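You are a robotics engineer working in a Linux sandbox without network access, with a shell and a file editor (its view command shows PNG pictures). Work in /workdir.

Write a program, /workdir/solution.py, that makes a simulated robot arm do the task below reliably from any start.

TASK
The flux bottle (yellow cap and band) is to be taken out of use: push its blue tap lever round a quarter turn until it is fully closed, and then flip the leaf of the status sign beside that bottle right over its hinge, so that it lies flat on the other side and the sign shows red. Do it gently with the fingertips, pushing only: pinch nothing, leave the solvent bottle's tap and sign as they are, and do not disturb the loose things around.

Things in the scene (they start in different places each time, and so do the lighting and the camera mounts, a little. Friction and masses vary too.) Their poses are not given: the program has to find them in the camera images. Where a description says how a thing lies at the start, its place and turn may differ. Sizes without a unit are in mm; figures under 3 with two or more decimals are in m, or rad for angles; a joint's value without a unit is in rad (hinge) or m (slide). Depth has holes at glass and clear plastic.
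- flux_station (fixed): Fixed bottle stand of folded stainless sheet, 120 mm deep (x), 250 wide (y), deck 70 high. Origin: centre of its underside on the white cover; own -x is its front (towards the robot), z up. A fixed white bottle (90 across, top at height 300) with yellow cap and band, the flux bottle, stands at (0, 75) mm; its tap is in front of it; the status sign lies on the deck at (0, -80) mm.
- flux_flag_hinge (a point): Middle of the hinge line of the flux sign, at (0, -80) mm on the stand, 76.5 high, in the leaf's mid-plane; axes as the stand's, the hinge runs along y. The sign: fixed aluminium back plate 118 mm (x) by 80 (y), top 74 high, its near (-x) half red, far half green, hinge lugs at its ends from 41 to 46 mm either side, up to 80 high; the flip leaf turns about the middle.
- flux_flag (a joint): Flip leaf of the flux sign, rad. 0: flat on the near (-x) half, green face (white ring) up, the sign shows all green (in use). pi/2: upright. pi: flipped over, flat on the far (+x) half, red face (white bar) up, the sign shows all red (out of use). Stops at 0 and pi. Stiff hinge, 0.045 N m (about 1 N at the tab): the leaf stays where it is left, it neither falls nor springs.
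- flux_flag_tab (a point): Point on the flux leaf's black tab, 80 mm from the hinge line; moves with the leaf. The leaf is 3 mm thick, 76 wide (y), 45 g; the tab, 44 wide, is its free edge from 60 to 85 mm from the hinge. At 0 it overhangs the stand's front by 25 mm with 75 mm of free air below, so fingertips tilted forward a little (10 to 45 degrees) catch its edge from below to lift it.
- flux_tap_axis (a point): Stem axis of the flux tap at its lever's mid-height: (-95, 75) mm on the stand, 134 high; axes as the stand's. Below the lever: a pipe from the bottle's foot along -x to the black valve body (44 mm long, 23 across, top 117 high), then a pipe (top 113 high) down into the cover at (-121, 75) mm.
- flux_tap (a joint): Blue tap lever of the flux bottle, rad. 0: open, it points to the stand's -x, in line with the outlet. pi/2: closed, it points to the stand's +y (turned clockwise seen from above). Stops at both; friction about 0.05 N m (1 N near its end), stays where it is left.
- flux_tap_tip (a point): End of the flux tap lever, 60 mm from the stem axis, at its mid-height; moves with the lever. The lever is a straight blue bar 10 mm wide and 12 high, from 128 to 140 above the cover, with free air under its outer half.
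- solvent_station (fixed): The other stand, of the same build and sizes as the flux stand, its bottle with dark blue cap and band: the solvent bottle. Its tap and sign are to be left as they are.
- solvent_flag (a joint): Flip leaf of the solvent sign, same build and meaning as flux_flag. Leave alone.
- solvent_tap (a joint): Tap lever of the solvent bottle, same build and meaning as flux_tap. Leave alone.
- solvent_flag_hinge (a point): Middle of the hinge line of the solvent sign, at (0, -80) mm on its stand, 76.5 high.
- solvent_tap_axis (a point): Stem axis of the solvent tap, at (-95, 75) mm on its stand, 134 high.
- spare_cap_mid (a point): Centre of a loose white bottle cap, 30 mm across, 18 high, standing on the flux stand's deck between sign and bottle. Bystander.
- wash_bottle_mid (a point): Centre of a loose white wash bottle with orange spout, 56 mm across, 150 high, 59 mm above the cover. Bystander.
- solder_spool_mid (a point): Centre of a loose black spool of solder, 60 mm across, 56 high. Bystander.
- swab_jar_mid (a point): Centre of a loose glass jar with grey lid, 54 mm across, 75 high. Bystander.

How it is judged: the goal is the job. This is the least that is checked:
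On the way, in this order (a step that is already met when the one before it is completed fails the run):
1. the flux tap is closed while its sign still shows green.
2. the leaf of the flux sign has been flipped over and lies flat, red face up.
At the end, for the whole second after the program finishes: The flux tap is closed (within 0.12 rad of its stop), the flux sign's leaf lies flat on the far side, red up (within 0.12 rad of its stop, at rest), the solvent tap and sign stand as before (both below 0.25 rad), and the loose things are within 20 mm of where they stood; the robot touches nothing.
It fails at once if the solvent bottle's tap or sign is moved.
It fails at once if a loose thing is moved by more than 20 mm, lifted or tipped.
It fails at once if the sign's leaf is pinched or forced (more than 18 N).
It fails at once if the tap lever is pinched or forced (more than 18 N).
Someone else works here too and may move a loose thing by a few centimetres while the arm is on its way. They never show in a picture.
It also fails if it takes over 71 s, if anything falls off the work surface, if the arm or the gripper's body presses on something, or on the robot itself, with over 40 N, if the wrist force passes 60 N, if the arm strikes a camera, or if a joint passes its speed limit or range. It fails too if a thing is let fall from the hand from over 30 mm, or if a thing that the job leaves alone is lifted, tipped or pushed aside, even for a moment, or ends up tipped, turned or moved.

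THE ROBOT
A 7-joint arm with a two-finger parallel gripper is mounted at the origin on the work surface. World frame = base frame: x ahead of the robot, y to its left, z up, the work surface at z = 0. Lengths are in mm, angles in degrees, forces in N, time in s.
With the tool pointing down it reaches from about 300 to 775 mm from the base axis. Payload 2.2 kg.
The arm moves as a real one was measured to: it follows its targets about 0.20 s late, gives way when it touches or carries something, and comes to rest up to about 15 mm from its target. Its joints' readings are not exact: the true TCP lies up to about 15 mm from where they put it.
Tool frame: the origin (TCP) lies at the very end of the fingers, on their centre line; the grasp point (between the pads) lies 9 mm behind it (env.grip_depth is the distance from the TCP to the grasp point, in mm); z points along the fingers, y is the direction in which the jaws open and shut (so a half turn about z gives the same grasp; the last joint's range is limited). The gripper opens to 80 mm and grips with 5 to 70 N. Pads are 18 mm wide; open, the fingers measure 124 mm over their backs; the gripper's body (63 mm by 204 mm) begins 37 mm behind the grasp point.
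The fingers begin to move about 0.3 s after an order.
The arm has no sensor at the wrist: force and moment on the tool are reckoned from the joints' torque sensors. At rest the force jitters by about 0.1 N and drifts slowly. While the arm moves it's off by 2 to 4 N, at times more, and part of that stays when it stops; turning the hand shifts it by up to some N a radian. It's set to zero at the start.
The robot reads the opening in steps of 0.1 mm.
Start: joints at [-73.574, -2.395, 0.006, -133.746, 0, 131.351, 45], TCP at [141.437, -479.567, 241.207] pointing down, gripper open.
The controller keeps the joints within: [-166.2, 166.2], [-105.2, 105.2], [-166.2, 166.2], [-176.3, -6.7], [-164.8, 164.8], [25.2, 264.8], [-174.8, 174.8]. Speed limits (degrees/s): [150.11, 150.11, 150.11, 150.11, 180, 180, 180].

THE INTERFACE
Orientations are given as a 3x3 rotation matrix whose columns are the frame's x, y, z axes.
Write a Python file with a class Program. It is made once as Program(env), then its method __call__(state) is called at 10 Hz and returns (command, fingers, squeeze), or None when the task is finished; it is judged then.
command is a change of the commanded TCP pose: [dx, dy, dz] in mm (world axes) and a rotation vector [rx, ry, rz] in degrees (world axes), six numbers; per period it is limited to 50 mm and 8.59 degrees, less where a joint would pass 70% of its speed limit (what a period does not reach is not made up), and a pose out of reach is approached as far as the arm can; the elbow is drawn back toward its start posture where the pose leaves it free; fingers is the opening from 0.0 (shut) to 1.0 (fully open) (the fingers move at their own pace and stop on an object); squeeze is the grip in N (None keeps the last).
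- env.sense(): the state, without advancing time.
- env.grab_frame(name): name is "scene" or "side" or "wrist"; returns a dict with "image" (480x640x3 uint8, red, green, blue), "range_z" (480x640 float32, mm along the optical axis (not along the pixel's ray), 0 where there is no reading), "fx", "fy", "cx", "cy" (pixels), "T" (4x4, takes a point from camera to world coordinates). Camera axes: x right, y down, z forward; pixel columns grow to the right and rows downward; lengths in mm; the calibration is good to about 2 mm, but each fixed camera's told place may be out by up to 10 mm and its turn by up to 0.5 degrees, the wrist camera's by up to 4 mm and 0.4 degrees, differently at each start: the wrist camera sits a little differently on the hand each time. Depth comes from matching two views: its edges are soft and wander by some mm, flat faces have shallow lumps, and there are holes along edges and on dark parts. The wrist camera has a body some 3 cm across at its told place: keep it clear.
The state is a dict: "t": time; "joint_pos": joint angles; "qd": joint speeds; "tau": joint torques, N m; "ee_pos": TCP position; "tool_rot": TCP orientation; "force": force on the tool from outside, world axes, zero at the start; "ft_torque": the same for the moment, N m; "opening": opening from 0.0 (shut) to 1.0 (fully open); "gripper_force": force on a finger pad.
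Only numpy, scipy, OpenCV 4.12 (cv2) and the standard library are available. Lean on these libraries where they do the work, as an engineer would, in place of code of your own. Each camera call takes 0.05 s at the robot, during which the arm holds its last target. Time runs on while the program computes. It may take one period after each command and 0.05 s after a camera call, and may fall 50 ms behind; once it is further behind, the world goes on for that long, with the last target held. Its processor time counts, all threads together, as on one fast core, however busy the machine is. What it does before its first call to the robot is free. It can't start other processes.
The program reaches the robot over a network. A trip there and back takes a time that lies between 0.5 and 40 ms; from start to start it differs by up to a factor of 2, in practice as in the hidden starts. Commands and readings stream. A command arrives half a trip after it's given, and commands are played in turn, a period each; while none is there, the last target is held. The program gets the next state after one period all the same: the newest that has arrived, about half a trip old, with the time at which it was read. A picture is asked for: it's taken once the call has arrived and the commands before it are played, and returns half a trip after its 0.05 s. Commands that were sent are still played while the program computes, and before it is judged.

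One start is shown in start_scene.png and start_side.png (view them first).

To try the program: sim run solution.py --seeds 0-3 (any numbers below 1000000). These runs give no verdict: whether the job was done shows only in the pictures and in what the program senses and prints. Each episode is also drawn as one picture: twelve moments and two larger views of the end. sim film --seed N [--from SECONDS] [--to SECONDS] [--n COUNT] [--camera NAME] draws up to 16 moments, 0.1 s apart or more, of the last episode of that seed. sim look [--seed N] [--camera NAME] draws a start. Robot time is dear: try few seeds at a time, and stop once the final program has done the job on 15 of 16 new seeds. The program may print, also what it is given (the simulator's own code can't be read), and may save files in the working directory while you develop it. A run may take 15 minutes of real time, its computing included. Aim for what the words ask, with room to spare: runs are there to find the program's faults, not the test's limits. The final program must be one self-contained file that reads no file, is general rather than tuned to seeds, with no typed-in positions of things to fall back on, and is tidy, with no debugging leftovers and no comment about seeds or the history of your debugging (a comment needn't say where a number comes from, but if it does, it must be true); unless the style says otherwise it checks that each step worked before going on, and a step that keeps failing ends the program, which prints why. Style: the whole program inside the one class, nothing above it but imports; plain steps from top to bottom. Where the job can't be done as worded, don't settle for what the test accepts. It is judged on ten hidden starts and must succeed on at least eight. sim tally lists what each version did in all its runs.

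View /workdir/start_scene.png

View /workdir/start_side.png

```bash
cd /workdir; ls -la; sim --help; sim run --help; sim look --help; sim film --help; nproc; python3 -c "import numpy,scipy,cv2;print(numpy.__version__,scipy.__version__,cv2.__version__)"
```

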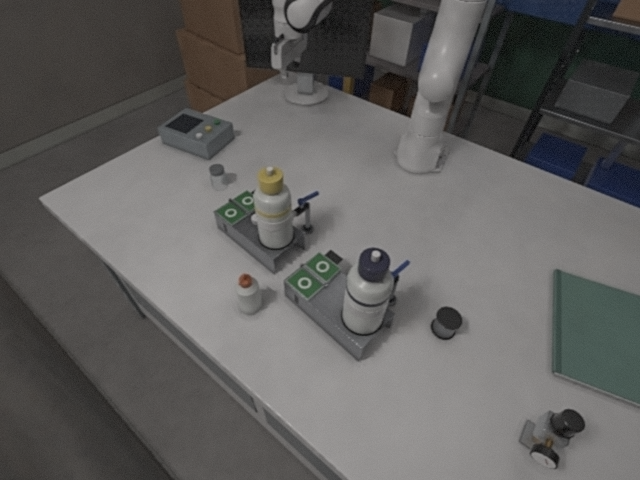

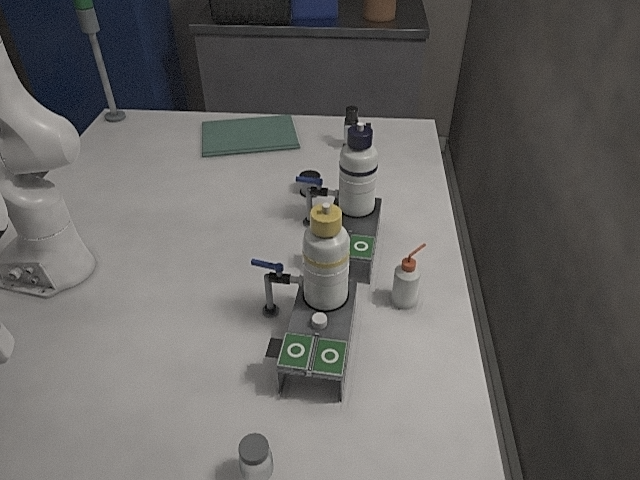

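```text
total 836
drwxr-xr-x  3 agent agent   4096 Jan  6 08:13 .
drwxr-xr-x 23 root  root    4096 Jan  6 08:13 ..
drwxr-xr-x  2 agent agent   4096 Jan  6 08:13 pics
-rw-r--r--  1 agent agent 395483 Jan  1  1970 start_scene.png
-rw-r--r--  1 agent agent 444002 Jan  1  1970 start_side.png
usage: sim [-h] {run,look,film,tally} ...

positional arguments:
  {run,look,film,tally}

options:
  -h, --help            show this help message and exit
usage: sim run [-h] [--seeds SEEDS] [--film] program

positional arguments:
  program

options:
  -h, --help     show this help message and exit
  --seeds SEEDS
  --film
usage: sim look [-h] [--seed SEED] [--camera CAMERA]

options:
  -h, --help       show this help message and exit
  --seed SEED
  --camera CAMERA
usage: sim film [-h] [--seed SEED] [--from START] [--to STOP] [--n N]
                [--camera CAMERA]

options:
  -h, --help       show this help message and exit
  --seed SEED
  --from START
  --to STOP
  --n N
  --camera CAMERA
4
2.3.5 1.16.1 4.12.0
```

```bash
cd /workdir; for s in 1 2 3 4 5 6; do for c in scene side; do sim look --seed $s --camera $c; done; done; sim look --seed 1 --camera wrist; ls pics
```

```text
picture: /workdir/pics/look_1.png
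picture: /workdir/pics/look_2.png
picture: /workdir/pics/look_3.png
picture: /workdir/pics/look_4.png
picture: /workdir/pics/look_5.png
picture: /workdir/pics/look_6.png
picture: /workdir/pics/look_7.png
picture: /workdir/pics/look_8.png
picture: /workdir/pics/look_9.png
picture: /workdir/pics/look_10.png
picture: /workdir/pics/look_11.png
picture: /workdir/pics/look_12.png
picture: /workdir/pics/look_13.png
look_1.png
look_10.png
look_11.png
look_12.png
look_13.png
look_2.png
look_3.png
look_4.png
look_5.png
look_6.png
look_7.png
look_8.png
look_9.png
```

```bash
cd /workdir; python3 -c "
import cv2,numpy as np
im=[cv2.imread(f'pics/look_{i}.png') for i in range(1,14)]
print([i.shape for i in im])
cv2.imwrite('m.png',np.vstack([np.hstack(im[0:12:2][:3]),np.hstack(im[1:12:2][:3]),np.hstack(im[0:12:2][3:]),np.hstack(im[1:12:2][3:])]))
"
```

View /workdir/m.png

View /workdir/pics/look_13.png

```text
[(480, 640, 3), (480, 640, 3), (480, 640, 3), (480, 640, 3), (480, 640, 3), (480, 640, 3), (480, 640, 3), (480, 640, 3), (480, 640, 3), (480, 640, 3), (480, 640, 3), (480, 640, 3), (480, 640, 3)]
```

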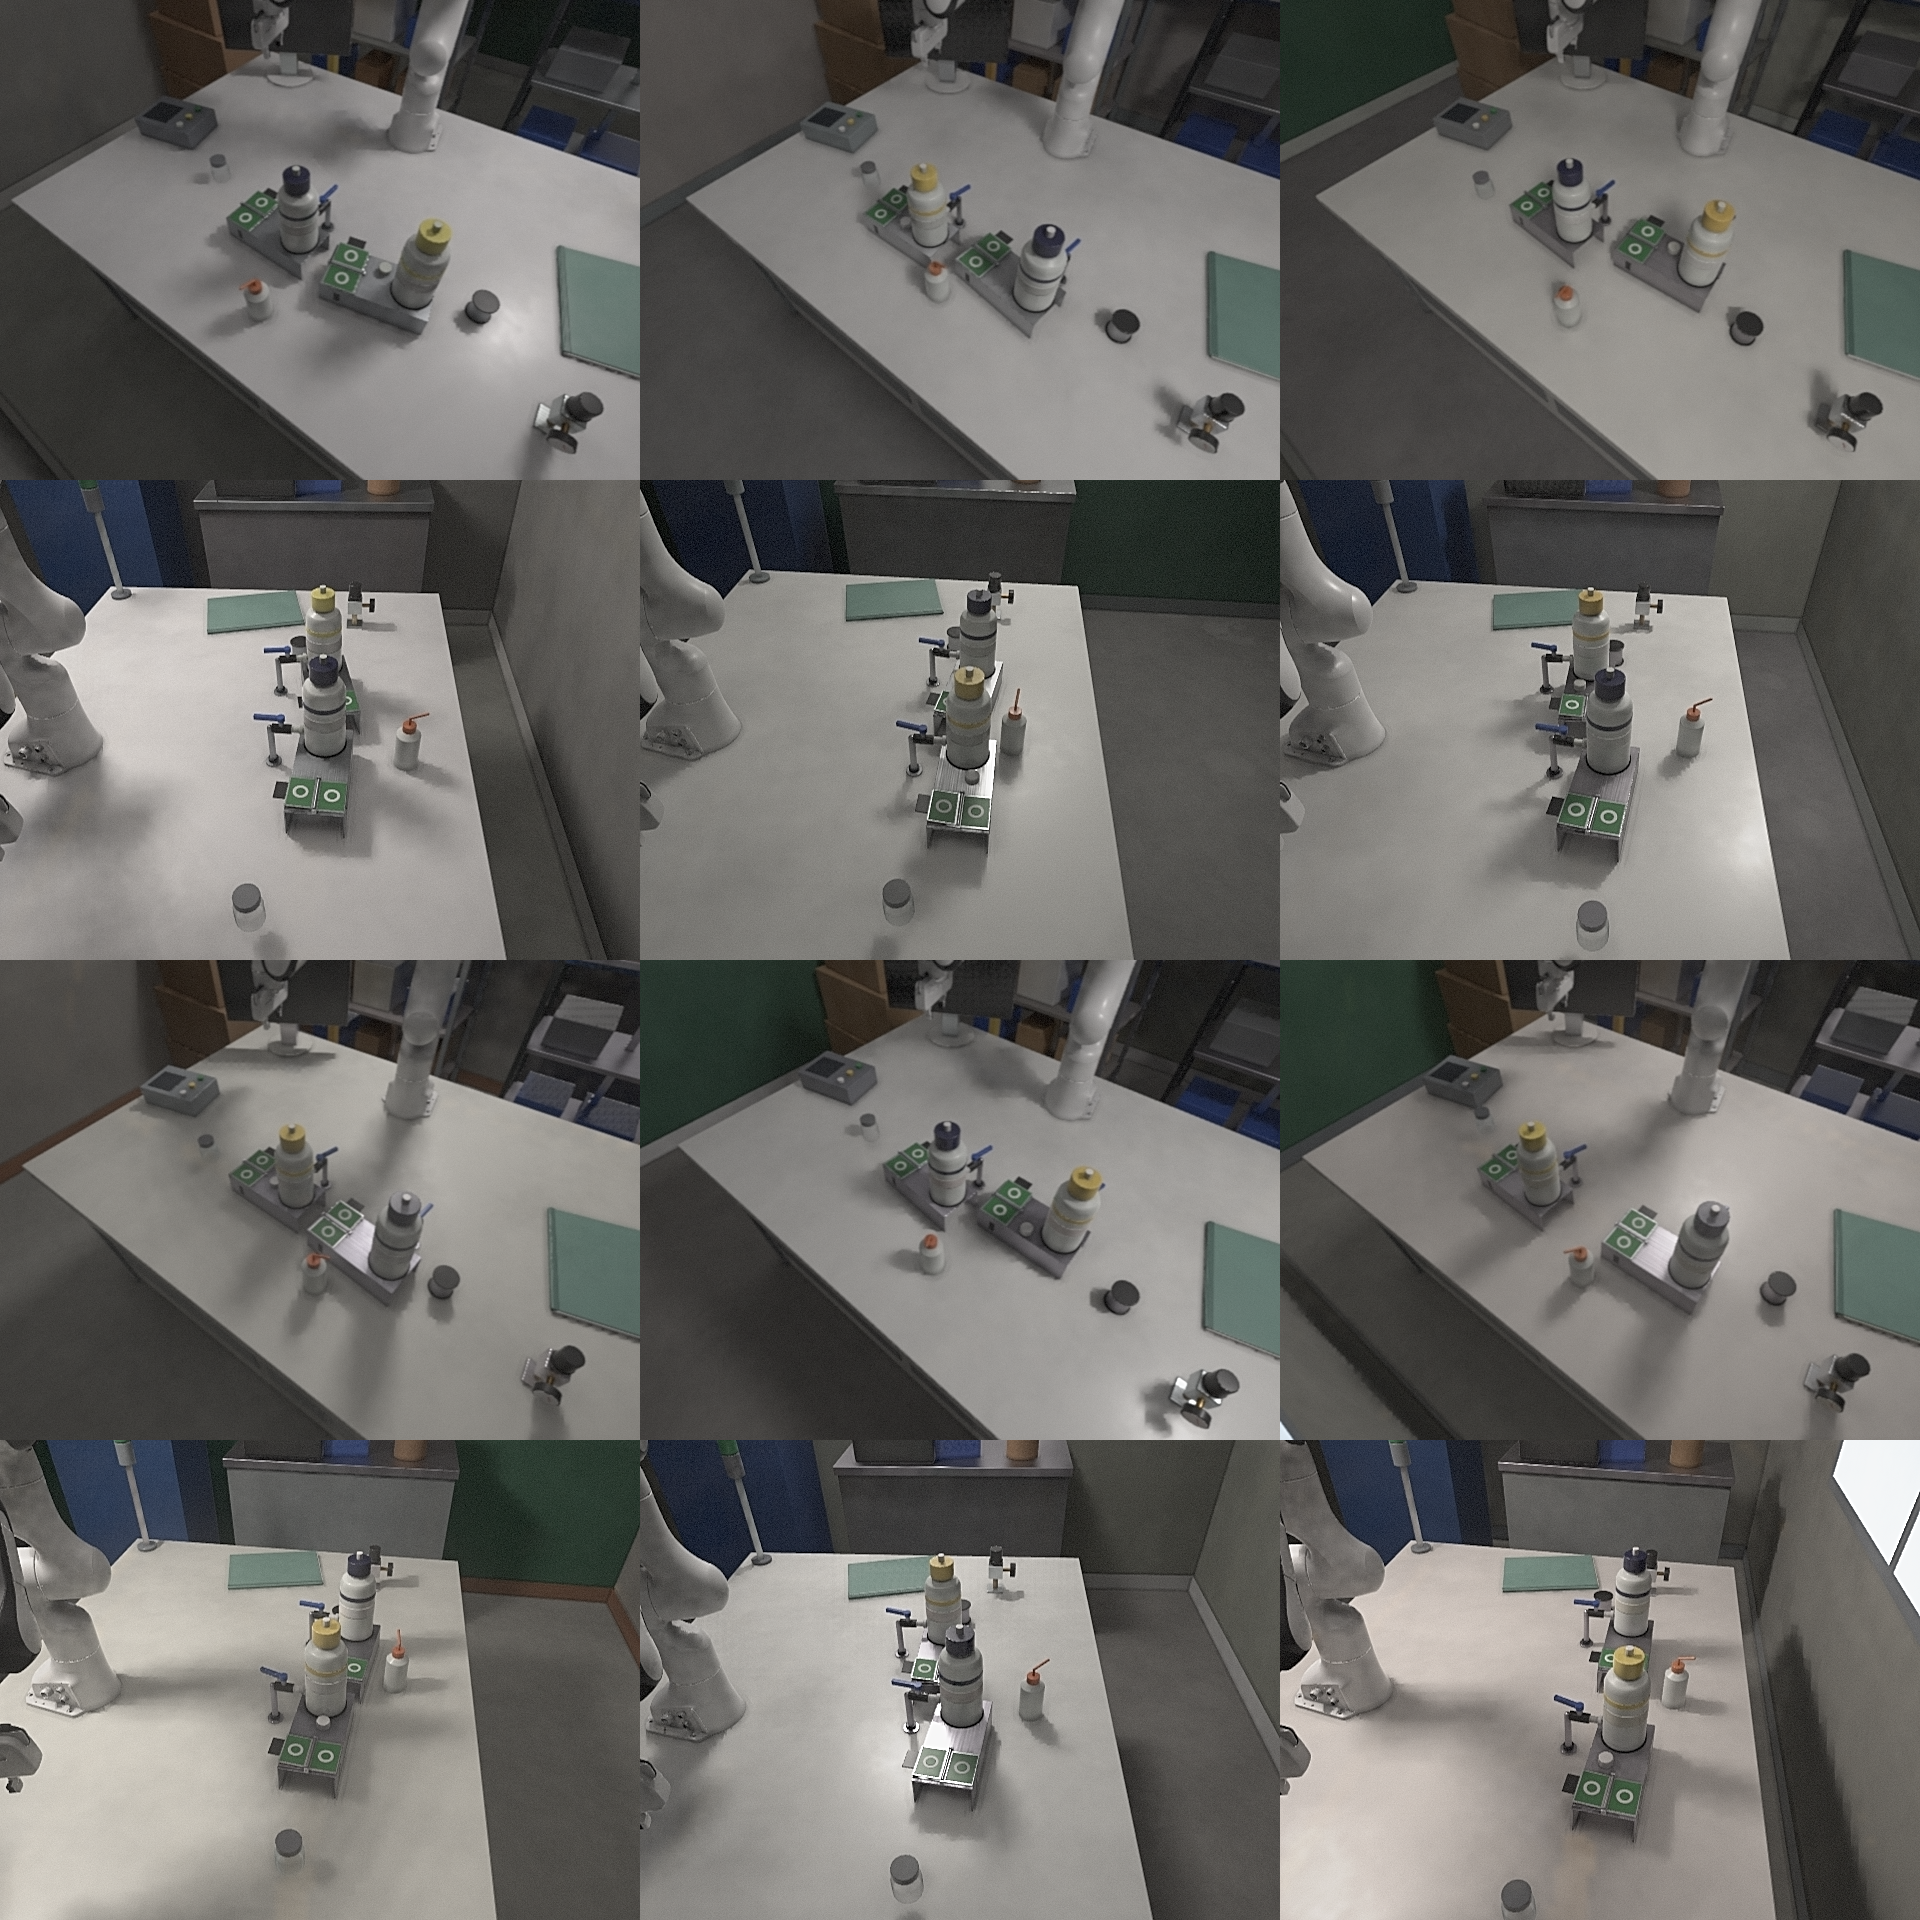

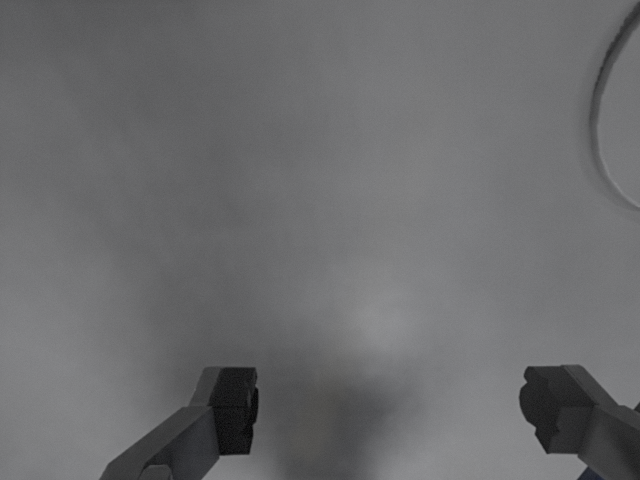

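```bash
cd /workdir; mkdir -p dev data; cat > dev/grab.py <<'E'
import numpy as np, pickle, os
class Program:
    def __init__(s, env): s.env=env
    def __call__(s, st):
        d={n:s.env.grab_frame(n) for n in ("scene","side","wrist")}
        d['st']=st
        k=len([f for f in os.listdir('/workdir/data') if f.startswith('g_')])
        pickle.dump(d,open(f'/workdir/data/g_{k}_{os.getpid()}.pkl','wb'))
        np.set_printoptions(precision=3,suppress=True)
        E=np.eye(4);E[:3,:3]=st['tool_rot'];E[:3,3]=st['ee_pos']
        print(k,os.getpid(),np.linalg.inv(E)@d['wrist']['T'])
        if k==0:
            print(st)
            for n in ("scene","side","wrist"): print(n,{a:b for a,b in d[n].items() if a not in('image','range_z')})
        return None
E
time sim run dev/grab.py --seeds 0-11; ls data
```

```text
seed 0: ran (1.52 s)
  peaks (forces smoothed over 0.04 s; joint_speed as a share of its limit): {'wrist_N': 0.04, 'joint_speed': 0.0}
  printed:
    3 1570 [[ -0.     -0.926  -0.377  82.187]
     [  1.     -0.     -0.    -21.963]
     [  0.     -0.377   0.926 -92.766]
     [  0.      0.      0.      1.   ]]
seed 1: ran (1.53 s)
  peaks (forces smoothed over 0.04 s; joint_speed as a share of its limit): {'wrist_N': 0.04, 'joint_speed': 0.0}
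  printed:
    2 1574 [[ -0.     -0.926  -0.377  82.187]
     [  1.     -0.     -0.    -21.963]
     [  0.     -0.377   0.926 -92.778]
     [  0.      0.      0.      1.   ]]
seed 2: ran (1.53 s)
  peaks (forces smoothed over 0.04 s; joint_speed as a share of its limit): {'wrist_N': 0.04, 'joint_speed': 0.0}
  printed:
    0 1571 [[ -0.     -0.926  -0.377  82.182]
     [  1.     -0.     -0.    -21.932]
     [  0.     -0.377   0.926 -92.764]
     [  0.      0.      0.      1.   ]]
    {'t': 0.0, 'joint_pos': array([ -73.571,   -2.411,    0.007, -133.846,   -0.001,  131.348,
             45.   ]), 'qd': array([ 0.045,  0.038,  0.038, -0.047,  0.036,  0.027,  0.02 ]), 'tau': array([ -0.021, -26.783,  -0.045,  20.868,   0.471,   2.314,   0.048]), 'ee_pos': array([ 141.261, -478.882,  240.59 ]), 'tool_rot': array([[ 0.283, -0.959, -0.   ],
           [-0.959, -0.283,  0.001],
           [-0.002,  0.   , -1.   ]]), 'force': array([0., 0., 0.]), 'ft_torque': array([ 0.001,  0.003, -0.002]), 'gripper_force': 0.0, 'opening': 0.999503105590062}
    scene {'fx': 364.2028800825462, 'fy': 364.2028800825462, 'cx': 316.90742837077187, 'cy': 234.58100524964203, 'T': array([[  -0.608,    0.618,   -0.499, 1069.672],
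           [   0.794,    0.463,   -0.394,  367.822],
           [  -0.013,   -0.636,   -0.772,  800.349],
           [   0.   ,    0.   ,    0.   ,    1.   ]])}
    side {'fx': 515.5998588804687, 'fy': 515.5998588804687, 'cx': 321.3646345773987, 'cy': 242.04805080850684, 'T': array([[   0.996,    0.072,   -0.06 ,  695.325],
           [   0.092,   -0.671,    0.735, -844.458],
           [   0.013,   -0.738,   -0.675,  873.725],
           [   0.   ,    0.   ,    0.   ,    1.   ]])}
    wrist {'fx': 383.1384355322379, 'fy': 383.1384355322379, 'cx': 323.9850045302951, 'cy': 238.73574165577406, 'T': array([[  -0.959,   -0.262,   -0.107,  185.59 ],
           [  -0.283,    0.888,    0.363, -551.635],
           [  -0.   ,    0.379,   -0.926,  333.228],
           [   0.   ,    0.   ,    0.   ,    1.   ]])}
seed 3: ran (1.57 s)
  peaks (forces smoothed over 0.04 s; joint_speed as a share of its limit): {'wrist_N': 0.04, 'joint_speed': 0.0}
  printed:
    1 1573 [[ -0.     -0.926  -0.377  82.182]
     [  1.     -0.     -0.    -21.965]
     [ -0.     -0.377   0.926 -92.769]
     [  0.      0.      0.      1.   ]]
seed 4: ran (1.52 s)
  peaks (forces smoothed over 0.04 s; joint_speed as a share of its limit): {'wrist_N': 0.04, 'joint_speed': 0.0}
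  printed:
    6 2126 [[ -0.     -0.926  -0.377  82.177]
     [  1.     -0.     -0.    -21.954]
     [  0.     -0.377   0.926 -92.762]
     [  0.      0.      0.      1.   ]]
seed 5: ran (1.57 s)
  peaks (forces smoothed over 0.04 s; joint_speed as a share of its limit): {'wrist_N': 0.04, 'joint_speed': 0.0}
  printed:
    5 2129 [[ -0.     -0.926  -0.377  82.202]
     [  1.     -0.     -0.    -21.949]
     [  0.     -0.377   0.926 -92.78 ]
     [  0.      0.      0.      1.   ]]
seed 6: ran (1.56 s)
  peaks (forces smoothed over 0.04 s; joint_speed as a share of its limit): {'wrist_N': 0.04, 'joint_speed': 0.0}
  printed:
    4 2132 [[ -0.     -0.926  -0.377  82.182]
     [  1.     -0.     -0.    -21.977]
     [  0.     -0.377   0.926 -92.756]
     [  0.      0.      0.      1.   ]]
seed 7: ran (1.56 s)
  peaks (forces smoothed over 0.04 s; joint_speed as a share of its limit): {'wrist_N': 0.04, 'joint_speed': 0.0}
  printed:
    7 2135 [[ -0.     -0.926  -0.377  82.197]
     [  1.     -0.     -0.    -21.975]
     [  0.     -0.377   0.926 -92.796]
     [  0.      0.      0.      1.   ]]
seed 8: ran (1.56 s)
  peaks (forces smoothed over 0.04 s; joint_speed as a share of its limit): {'wrist_N': 0.04, 'joint_speed': 0.0}
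  printed:
    8 2597 [[ -0.     -0.926  -0.377  82.174]
     [  1.     -0.     -0.    -21.983]
     [ -0.     -0.377   0.926 -92.746]
     [  0.      0.      0.      1.   ]]
seed 9: ran (1.57 s)
  peaks (forces smoothed over 0.04 s; joint_speed as a share of its limit): {'wrist_N': 0.04, 'joint_speed': 0.0}
  printed:
    9 2599 [[ -0.     -0.926  -0.377  82.172]
     [  1.     -0.     -0.    -21.922]
     [  0.     -0.377   0.926 -92.729]
     [  0.      0.      0.      1.   ]]
seed 10: ran (1.52 s)
  peaks (forces smoothed over 0.04 s; joint_speed as a share of its limit): {'wrist_N': 0.04, 'joint_speed': 0.0}
  printed:
    10 2611 [[ -0.     -0.926  -0.377  82.181]
     [  1.     -0.     -0.    -21.962]
     [  0.     -0.377   0.926 -92.781]
     [  0.      0.      0.      1.   ]]
seed 11: ran (1.57 s)
  peaks (forces smoothed over 0.04 s; joint_speed as a share of its limit): {'wrist_N': 0.04, 'joint_speed': 0.0}
  printed:
    11 2700 [[ -0.     -0.926  -0.377  82.198]
     [  1.     -0.     -0.    -21.96 ]
     [ -0.     -0.377   0.926 -92.788]
     [  0.      0.      0.      1.   ]]
12 run
g_0_1571.pkl
g_10_2611.pkl
g_11_2700.pkl
g_1_1573.pkl
g_2_1574.pkl
g_3_1570.pkl
g_4_2132.pkl
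g_5_2129.pkl
g_6_2126.pkl
g_7_2135.pkl
g_8_2597.pkl
g_9_2599.pkl

real	0m9.818s
user	0m0.026s
sys	0m0.008s
```

```bash
cd /workdir; cat > dev/top.py <<'E'
import numpy as np,cv2,pickle,glob
def cloud(f):
    z=f['range_z'];v,u=np.mgrid[:480,:640]
    P=np.stack([(u-f['cx'])/f['fx']*z,(v-f['cy'])/f['fy']*z,z],-1)
    return P@f['T'][:3,:3].T+f['T'][:3,3], z>0
if __name__=='__main__':
  out=[]
  for k in range(12):
    d=pickle.load(open(glob.glob(f'data/g_{k}_*')[0],'rb'))
    im=np.zeros((300,500,3),np.uint8)
    Ps=[];Cs=[]
    for n in('scene','side'):
        P,ok=cloud(d[n]);Ps.append(P[ok]);Cs.append(d[n]['image'][ok])
        hsv=cv2.cvtColor(d[n]['image'],cv2.COLOR_RGB2HSV)
        y=ok&(hsv[...,0]>15)&(hsv[...,0]<35)&(hsv[...,1]>90)&(P[...,2]>240)&(P[...,2]<320)&(P[...,0]>300)
        print(k,n,y.sum(),np.median(P[y],0).round(),np.percentile(P[y][:,2],[5,95]).round())
    P=np.vstack(Ps);C=np.vstack(Cs);o=np.argsort(P[:,2]);P=P[o];C=C[o]
    r=((900-P[:,0])/2).astype(int);c=((500-P[:,1])/2).astype(int)
    m=(r>=0)&(r<299)&(c>=0)&(c<499)&(P[:,2]<400)
    for a,b,col in zip(r[m],c[m],C[m]): im[a:a+2,b:b+2]=col[::-1]
    for x in range(300,900,100): cv2.line(im,(0,(900-x)//2),(10,(900-x)//2),(0,0,255))
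    for y in range(-500,500,100): cv2.line(im,((500-y)//2,0),((500-y)//2,10),(0,0,255))
    out.append(im)
  cv2.imwrite('m.png',np.vstack([np.hstack(out[i:i+3]) for i in range(0,12,3)]))
E
python3 dev/top.py
```

View /workdir/m.png

```text
0 scene 421 [643. -56. 271.] [248. 277.]
0 side 262 [648. -95. 274.] [259. 285.]
1 scene 602 [562. 254. 278.] [254. 283.]
1 side 306 [551. 230. 264.] [246. 275.]
2 scene 499 [609. 273. 279.] [262. 283.]
2 side 252 [600. 250. 269.] [252. 280.]
3 scene 263 [ 628. -106.  286.] [270. 289.]
3 side 424 [ 627. -142.  276.] [258. 284.]
4 scene 441 [673. -97. 285.] [262. 290.]
4 side 620 [ 661. -118.  278.] [255. 286.]
5 scene 582 [560. 255. 291.] [270. 296.]
5 side 225 [536. 230. 276.] [263. 292.]
6 scene 227 [603. -22. 291.] [283. 294.]
6 side 382 [596. -52. 280.] [260. 286.]
7 scene 674 [636. 222. 285.] [261. 288.]
7 side 140 [630. 199. 279.] [264. 286.]
8 scene 21 [594. -14. 276.] [271. 278.]
8 side 391 [571. -66. 276.] [255. 284.]
9 scene 615 [677. 211. 282.] [264. 287.]
9 side 120 [667. 185. 277.] [265. 285.]
10 scene 257 [ 622. -125.  283.] [268. 286.]
10 side 1 [ 604. -145.  293.] [293. 293.]
11 scene 308 [ 598. -122.  281.] [259. 288.]
11 side 219 [ 587. -148.  290.] [279. 295.]
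```

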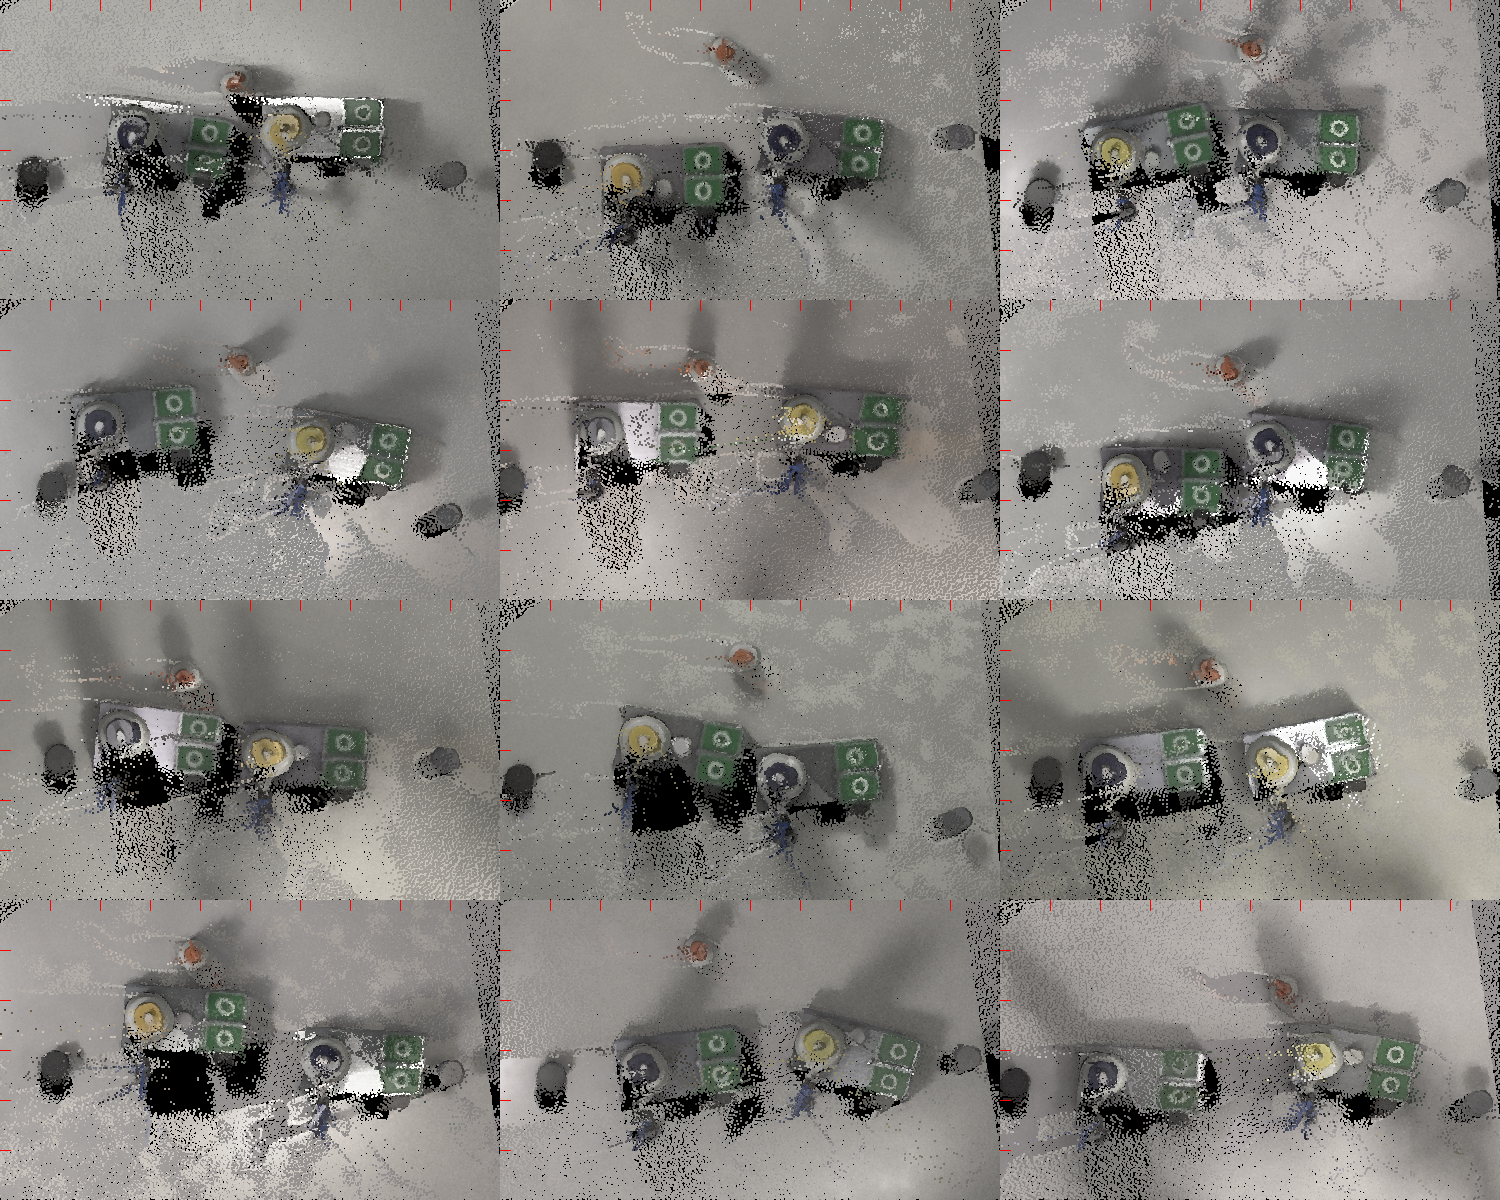

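```bash
cd /workdir; cat > dev/probe.py <<'E'
import numpy as np, pickle, os, cv2
from scipy.spatial.transform import Rotation as Rot
class Program:
    def __init__(s, env):
        s.env=env; s.g=s.run(); s.log=[]; s.fr=[]; s.op=0.
    def __call__(s, st):
        s.st=st
        return next(s.g,None)
    def step(s,p,R):
        c=np.r_[p-s.p,(R*s.R.inv()).as_rotvec(degrees=True)]
        s.p,s.R=p,R
        s.log.append((s.st,p,R.as_matrix()))
        yield c,s.op,20
    def move(s,p,R,v=200,w=45,hold=12):
        p0,R0=s.p,s.R; rv=(R*R0.inv()).as_rotvec()
        n=int(10*max(np.linalg.norm(p-p0)/v,np.degrees(np.linalg.norm(rv))/w))+4
        for i in range(1,n+1):
            a=.5-.5*np.cos(np.pi*i/n)
            yield from s.step(p0+a*(p-p0),Rot.from_rotvec(a*rv)*R0)
        for i in range(hold): yield from s.step(p,R)
        st=s.st
        print(round(st['t'],1),'err',(st['ee_pos']-p).round(1),(Rot.from_matrix(st['tool_rot'])*R.inv()).as_rotvec(degrees=True).round(1),'F',st['force'].round(1),st['joint_pos'].round())
    def ori(s,tilt,twist):
        return Rot.from_euler('y',-tilt,degrees=True)*Rot.from_euler('z',twist,degrees=True)*Rot.from_euler('x',180,degrees=True)
    def snap(s):
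        f=s.env.grab_frame('wrist'); f['st']=s.st; s.fr.append(f)
    def run(s):
        s.p=s.st['ee_pos'].copy(); s.R=Rot.from_matrix(s.st['tool_rot'])
        Y=[]
        for n in('scene','side'):
            f=s.env.grab_frame(n); z=f['range_z'];hsv=cv2.cvtColor(f['image'],cv2.COLOR_RGB2HSV)
            v,u=np.nonzero((z>0)&(hsv[...,0]>15)&(hsv[...,0]<35)&(hsv[...,1]>70));z=z[v,u]
            P=np.c_[(u-f['cx'])/f['fx']*z,(v-f['cy'])/f['fy']*z,z]@f['T'][:3,:3].T+f['T'][:3,3]
            Y.append(P[(P[:,2]>245)&(P[:,2]<315)&(P[:,0]>300)&(abs(P[:,1])<500)])
        c=np.median(np.vstack(Y),0);c[2]=0;print(c)
        yield from s.move(s.p+[30,30,100],s.R,hold=0)
        yield from s.move(c+[-130,-75,350],s.ori(32,0)); s.snap()
        yield from s.move(c+[-170,-30,190],s.ori(25,0),100); s.snap()
        yield from s.move(c+[-170,0,190],s.ori(25,0),15)
        yield from s.move(c+[-150,0,190],s.ori(25,0),10)
        yield from s.move(c+[-170,-100,300],s.ori(25,0),150,hold=0)
        yield from s.move(c+[-120,-155,300],s.ori(20,90),100); s.snap()
        yield from s.move(c+[-150,-155,120],s.ori(42,90),100); s.snap()
        pickle.dump((s.log,s.fr),open(f'/workdir/data/p_{int(c[0])}_{int(c[1])}.pkl','wb'))
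E
sim run dev/probe.py --seeds 3-4; ls data/p_*
```

```text
seed 3: ran (26.56 s)
  peaks (forces smoothed over 0.04 s; joint_speed as a share of its limit): {'wrist_N': 1.02, 'joint_speed': 0.7}
  printed:
    [556.90106011 245.9685196    0.        ]
    1.1 err [ -5.7  -8.7 -22.4] [-0.5  0.2  0.8] F [-0.  -1.8 -2.7] [ -72.  -10.    2. -131.    0.  121.   48.]
    6.0 err [-4.6 -5.2 -3.6] [-0.8  0.6  0. ] F [-0.4 -0.4 -3.5] [  -3.  -34.   29. -156.    5.  153.   65.]
    9.4 err [-3.6 -7.  -1.9] [-1.1  0.3 -0. ] F [-2.   0.1 -3.3] [ -10.  -15.   40. -161.  -24.  170.   99.]
    13.1 err [-4.3 -4.6 -1.1] [0.3 0.1 0.5] F [-2.3 -0.4 -4.4] [   2.  -10.   29. -157.  -39.  168.  113.]
    16.6 err [-5.1 -4.2 -0.9] [0.4 0.3 0.5] F [-1.8 -1.6 -2.5] [  14.   -6.   15. -154.  -44.  166.  115.]
    18.1 err [ 10.2   6.6 -10.8] [-0.6 -0.5 -0.9] F [-2.2 -3.5 -3.1] [  23.  -29.   -1. -160.  -23.  153.   87.]
    21.6 err [-5.1 -1.2 -2.7] [ 0.1 -0.2 -0.5] F [-1.6 -2.6 -2.2] [  24.  -27.  -12. -155.  -18.  147.  -19.]
    25.1 err [ 6.7  0.7 30.2] [-0.3  2.9 -0. ] F [-2.5 -0.7 -2.2] [ -81.  -27.   94. -170.  -23.  213.    2.]
seed 4: ran (25.35 s)
  peaks (forces smoothed over 0.04 s; joint_speed as a share of its limit): {'wrist_N': 1.01, 'joint_speed': 0.69}
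  printed:
    [601.46579317 -38.51584958   0.        ]
    1.0 err [ -5.1  -8.  -20.1] [-0.6  0.2  0.8] F [1.9 0.5 1.2] [ -72.  -11.    2. -131.   -0.  120.   48.]
    4.8 err [-6.3  1.1 -3.5] [ 0.5  0.6 -0.2] F [3.6 0.4 0.9] [ -16.  -26.    3. -152.   21.  155.   15.]
    8.2 err [-1.4 -0.1 -0.1] [ 0.4  0.7 -0.2] F [ 5.9  0.9 -0.4] [  -0.  -11.   -6. -164.   23.  176.   16.]
    11.9 err [-0.   0.8 -1.7] [0.3 0.8 0.5] F [2.8 1.1 1.1] [  -0.  -11.   -2. -164.   19.  177.   24.]
    15.5 err [-7.2 -1.4 -1. ] [0.  0.6 0.4] F [4.9 1.7 0.7] [   1.  -10.   -4. -162.   15.  177.   27.]
    16.9 err [  2.9   7.9 -12.6] [ 0.4 -0.4 -1.1] F [ 1.5 -0.7 -0.7] [  -7.  -24.  -11. -157.    8.  157.   21.]
    20.5 err [-4.2  1.4 -2.7] [-0.4 -0.3 -0.7] F [5.  5.3 1.3] [  -5.  -13.  -18. -142.    7.  149.  -73.]
    24.0 err [-4.1  2.3  4.4] [1.1 2.5 0. ] F [3.6 2.1 2.8] [  37.   14.  -58. -145.  119.  154. -173.]
seed 3 drawn, picture: /workdir/pics/film_14_3.png
seed 4 drawn, picture: /workdir/pics/film_14_4.png
2 run
data/p_556_245.pkl
data/p_601_-38.pkl
```

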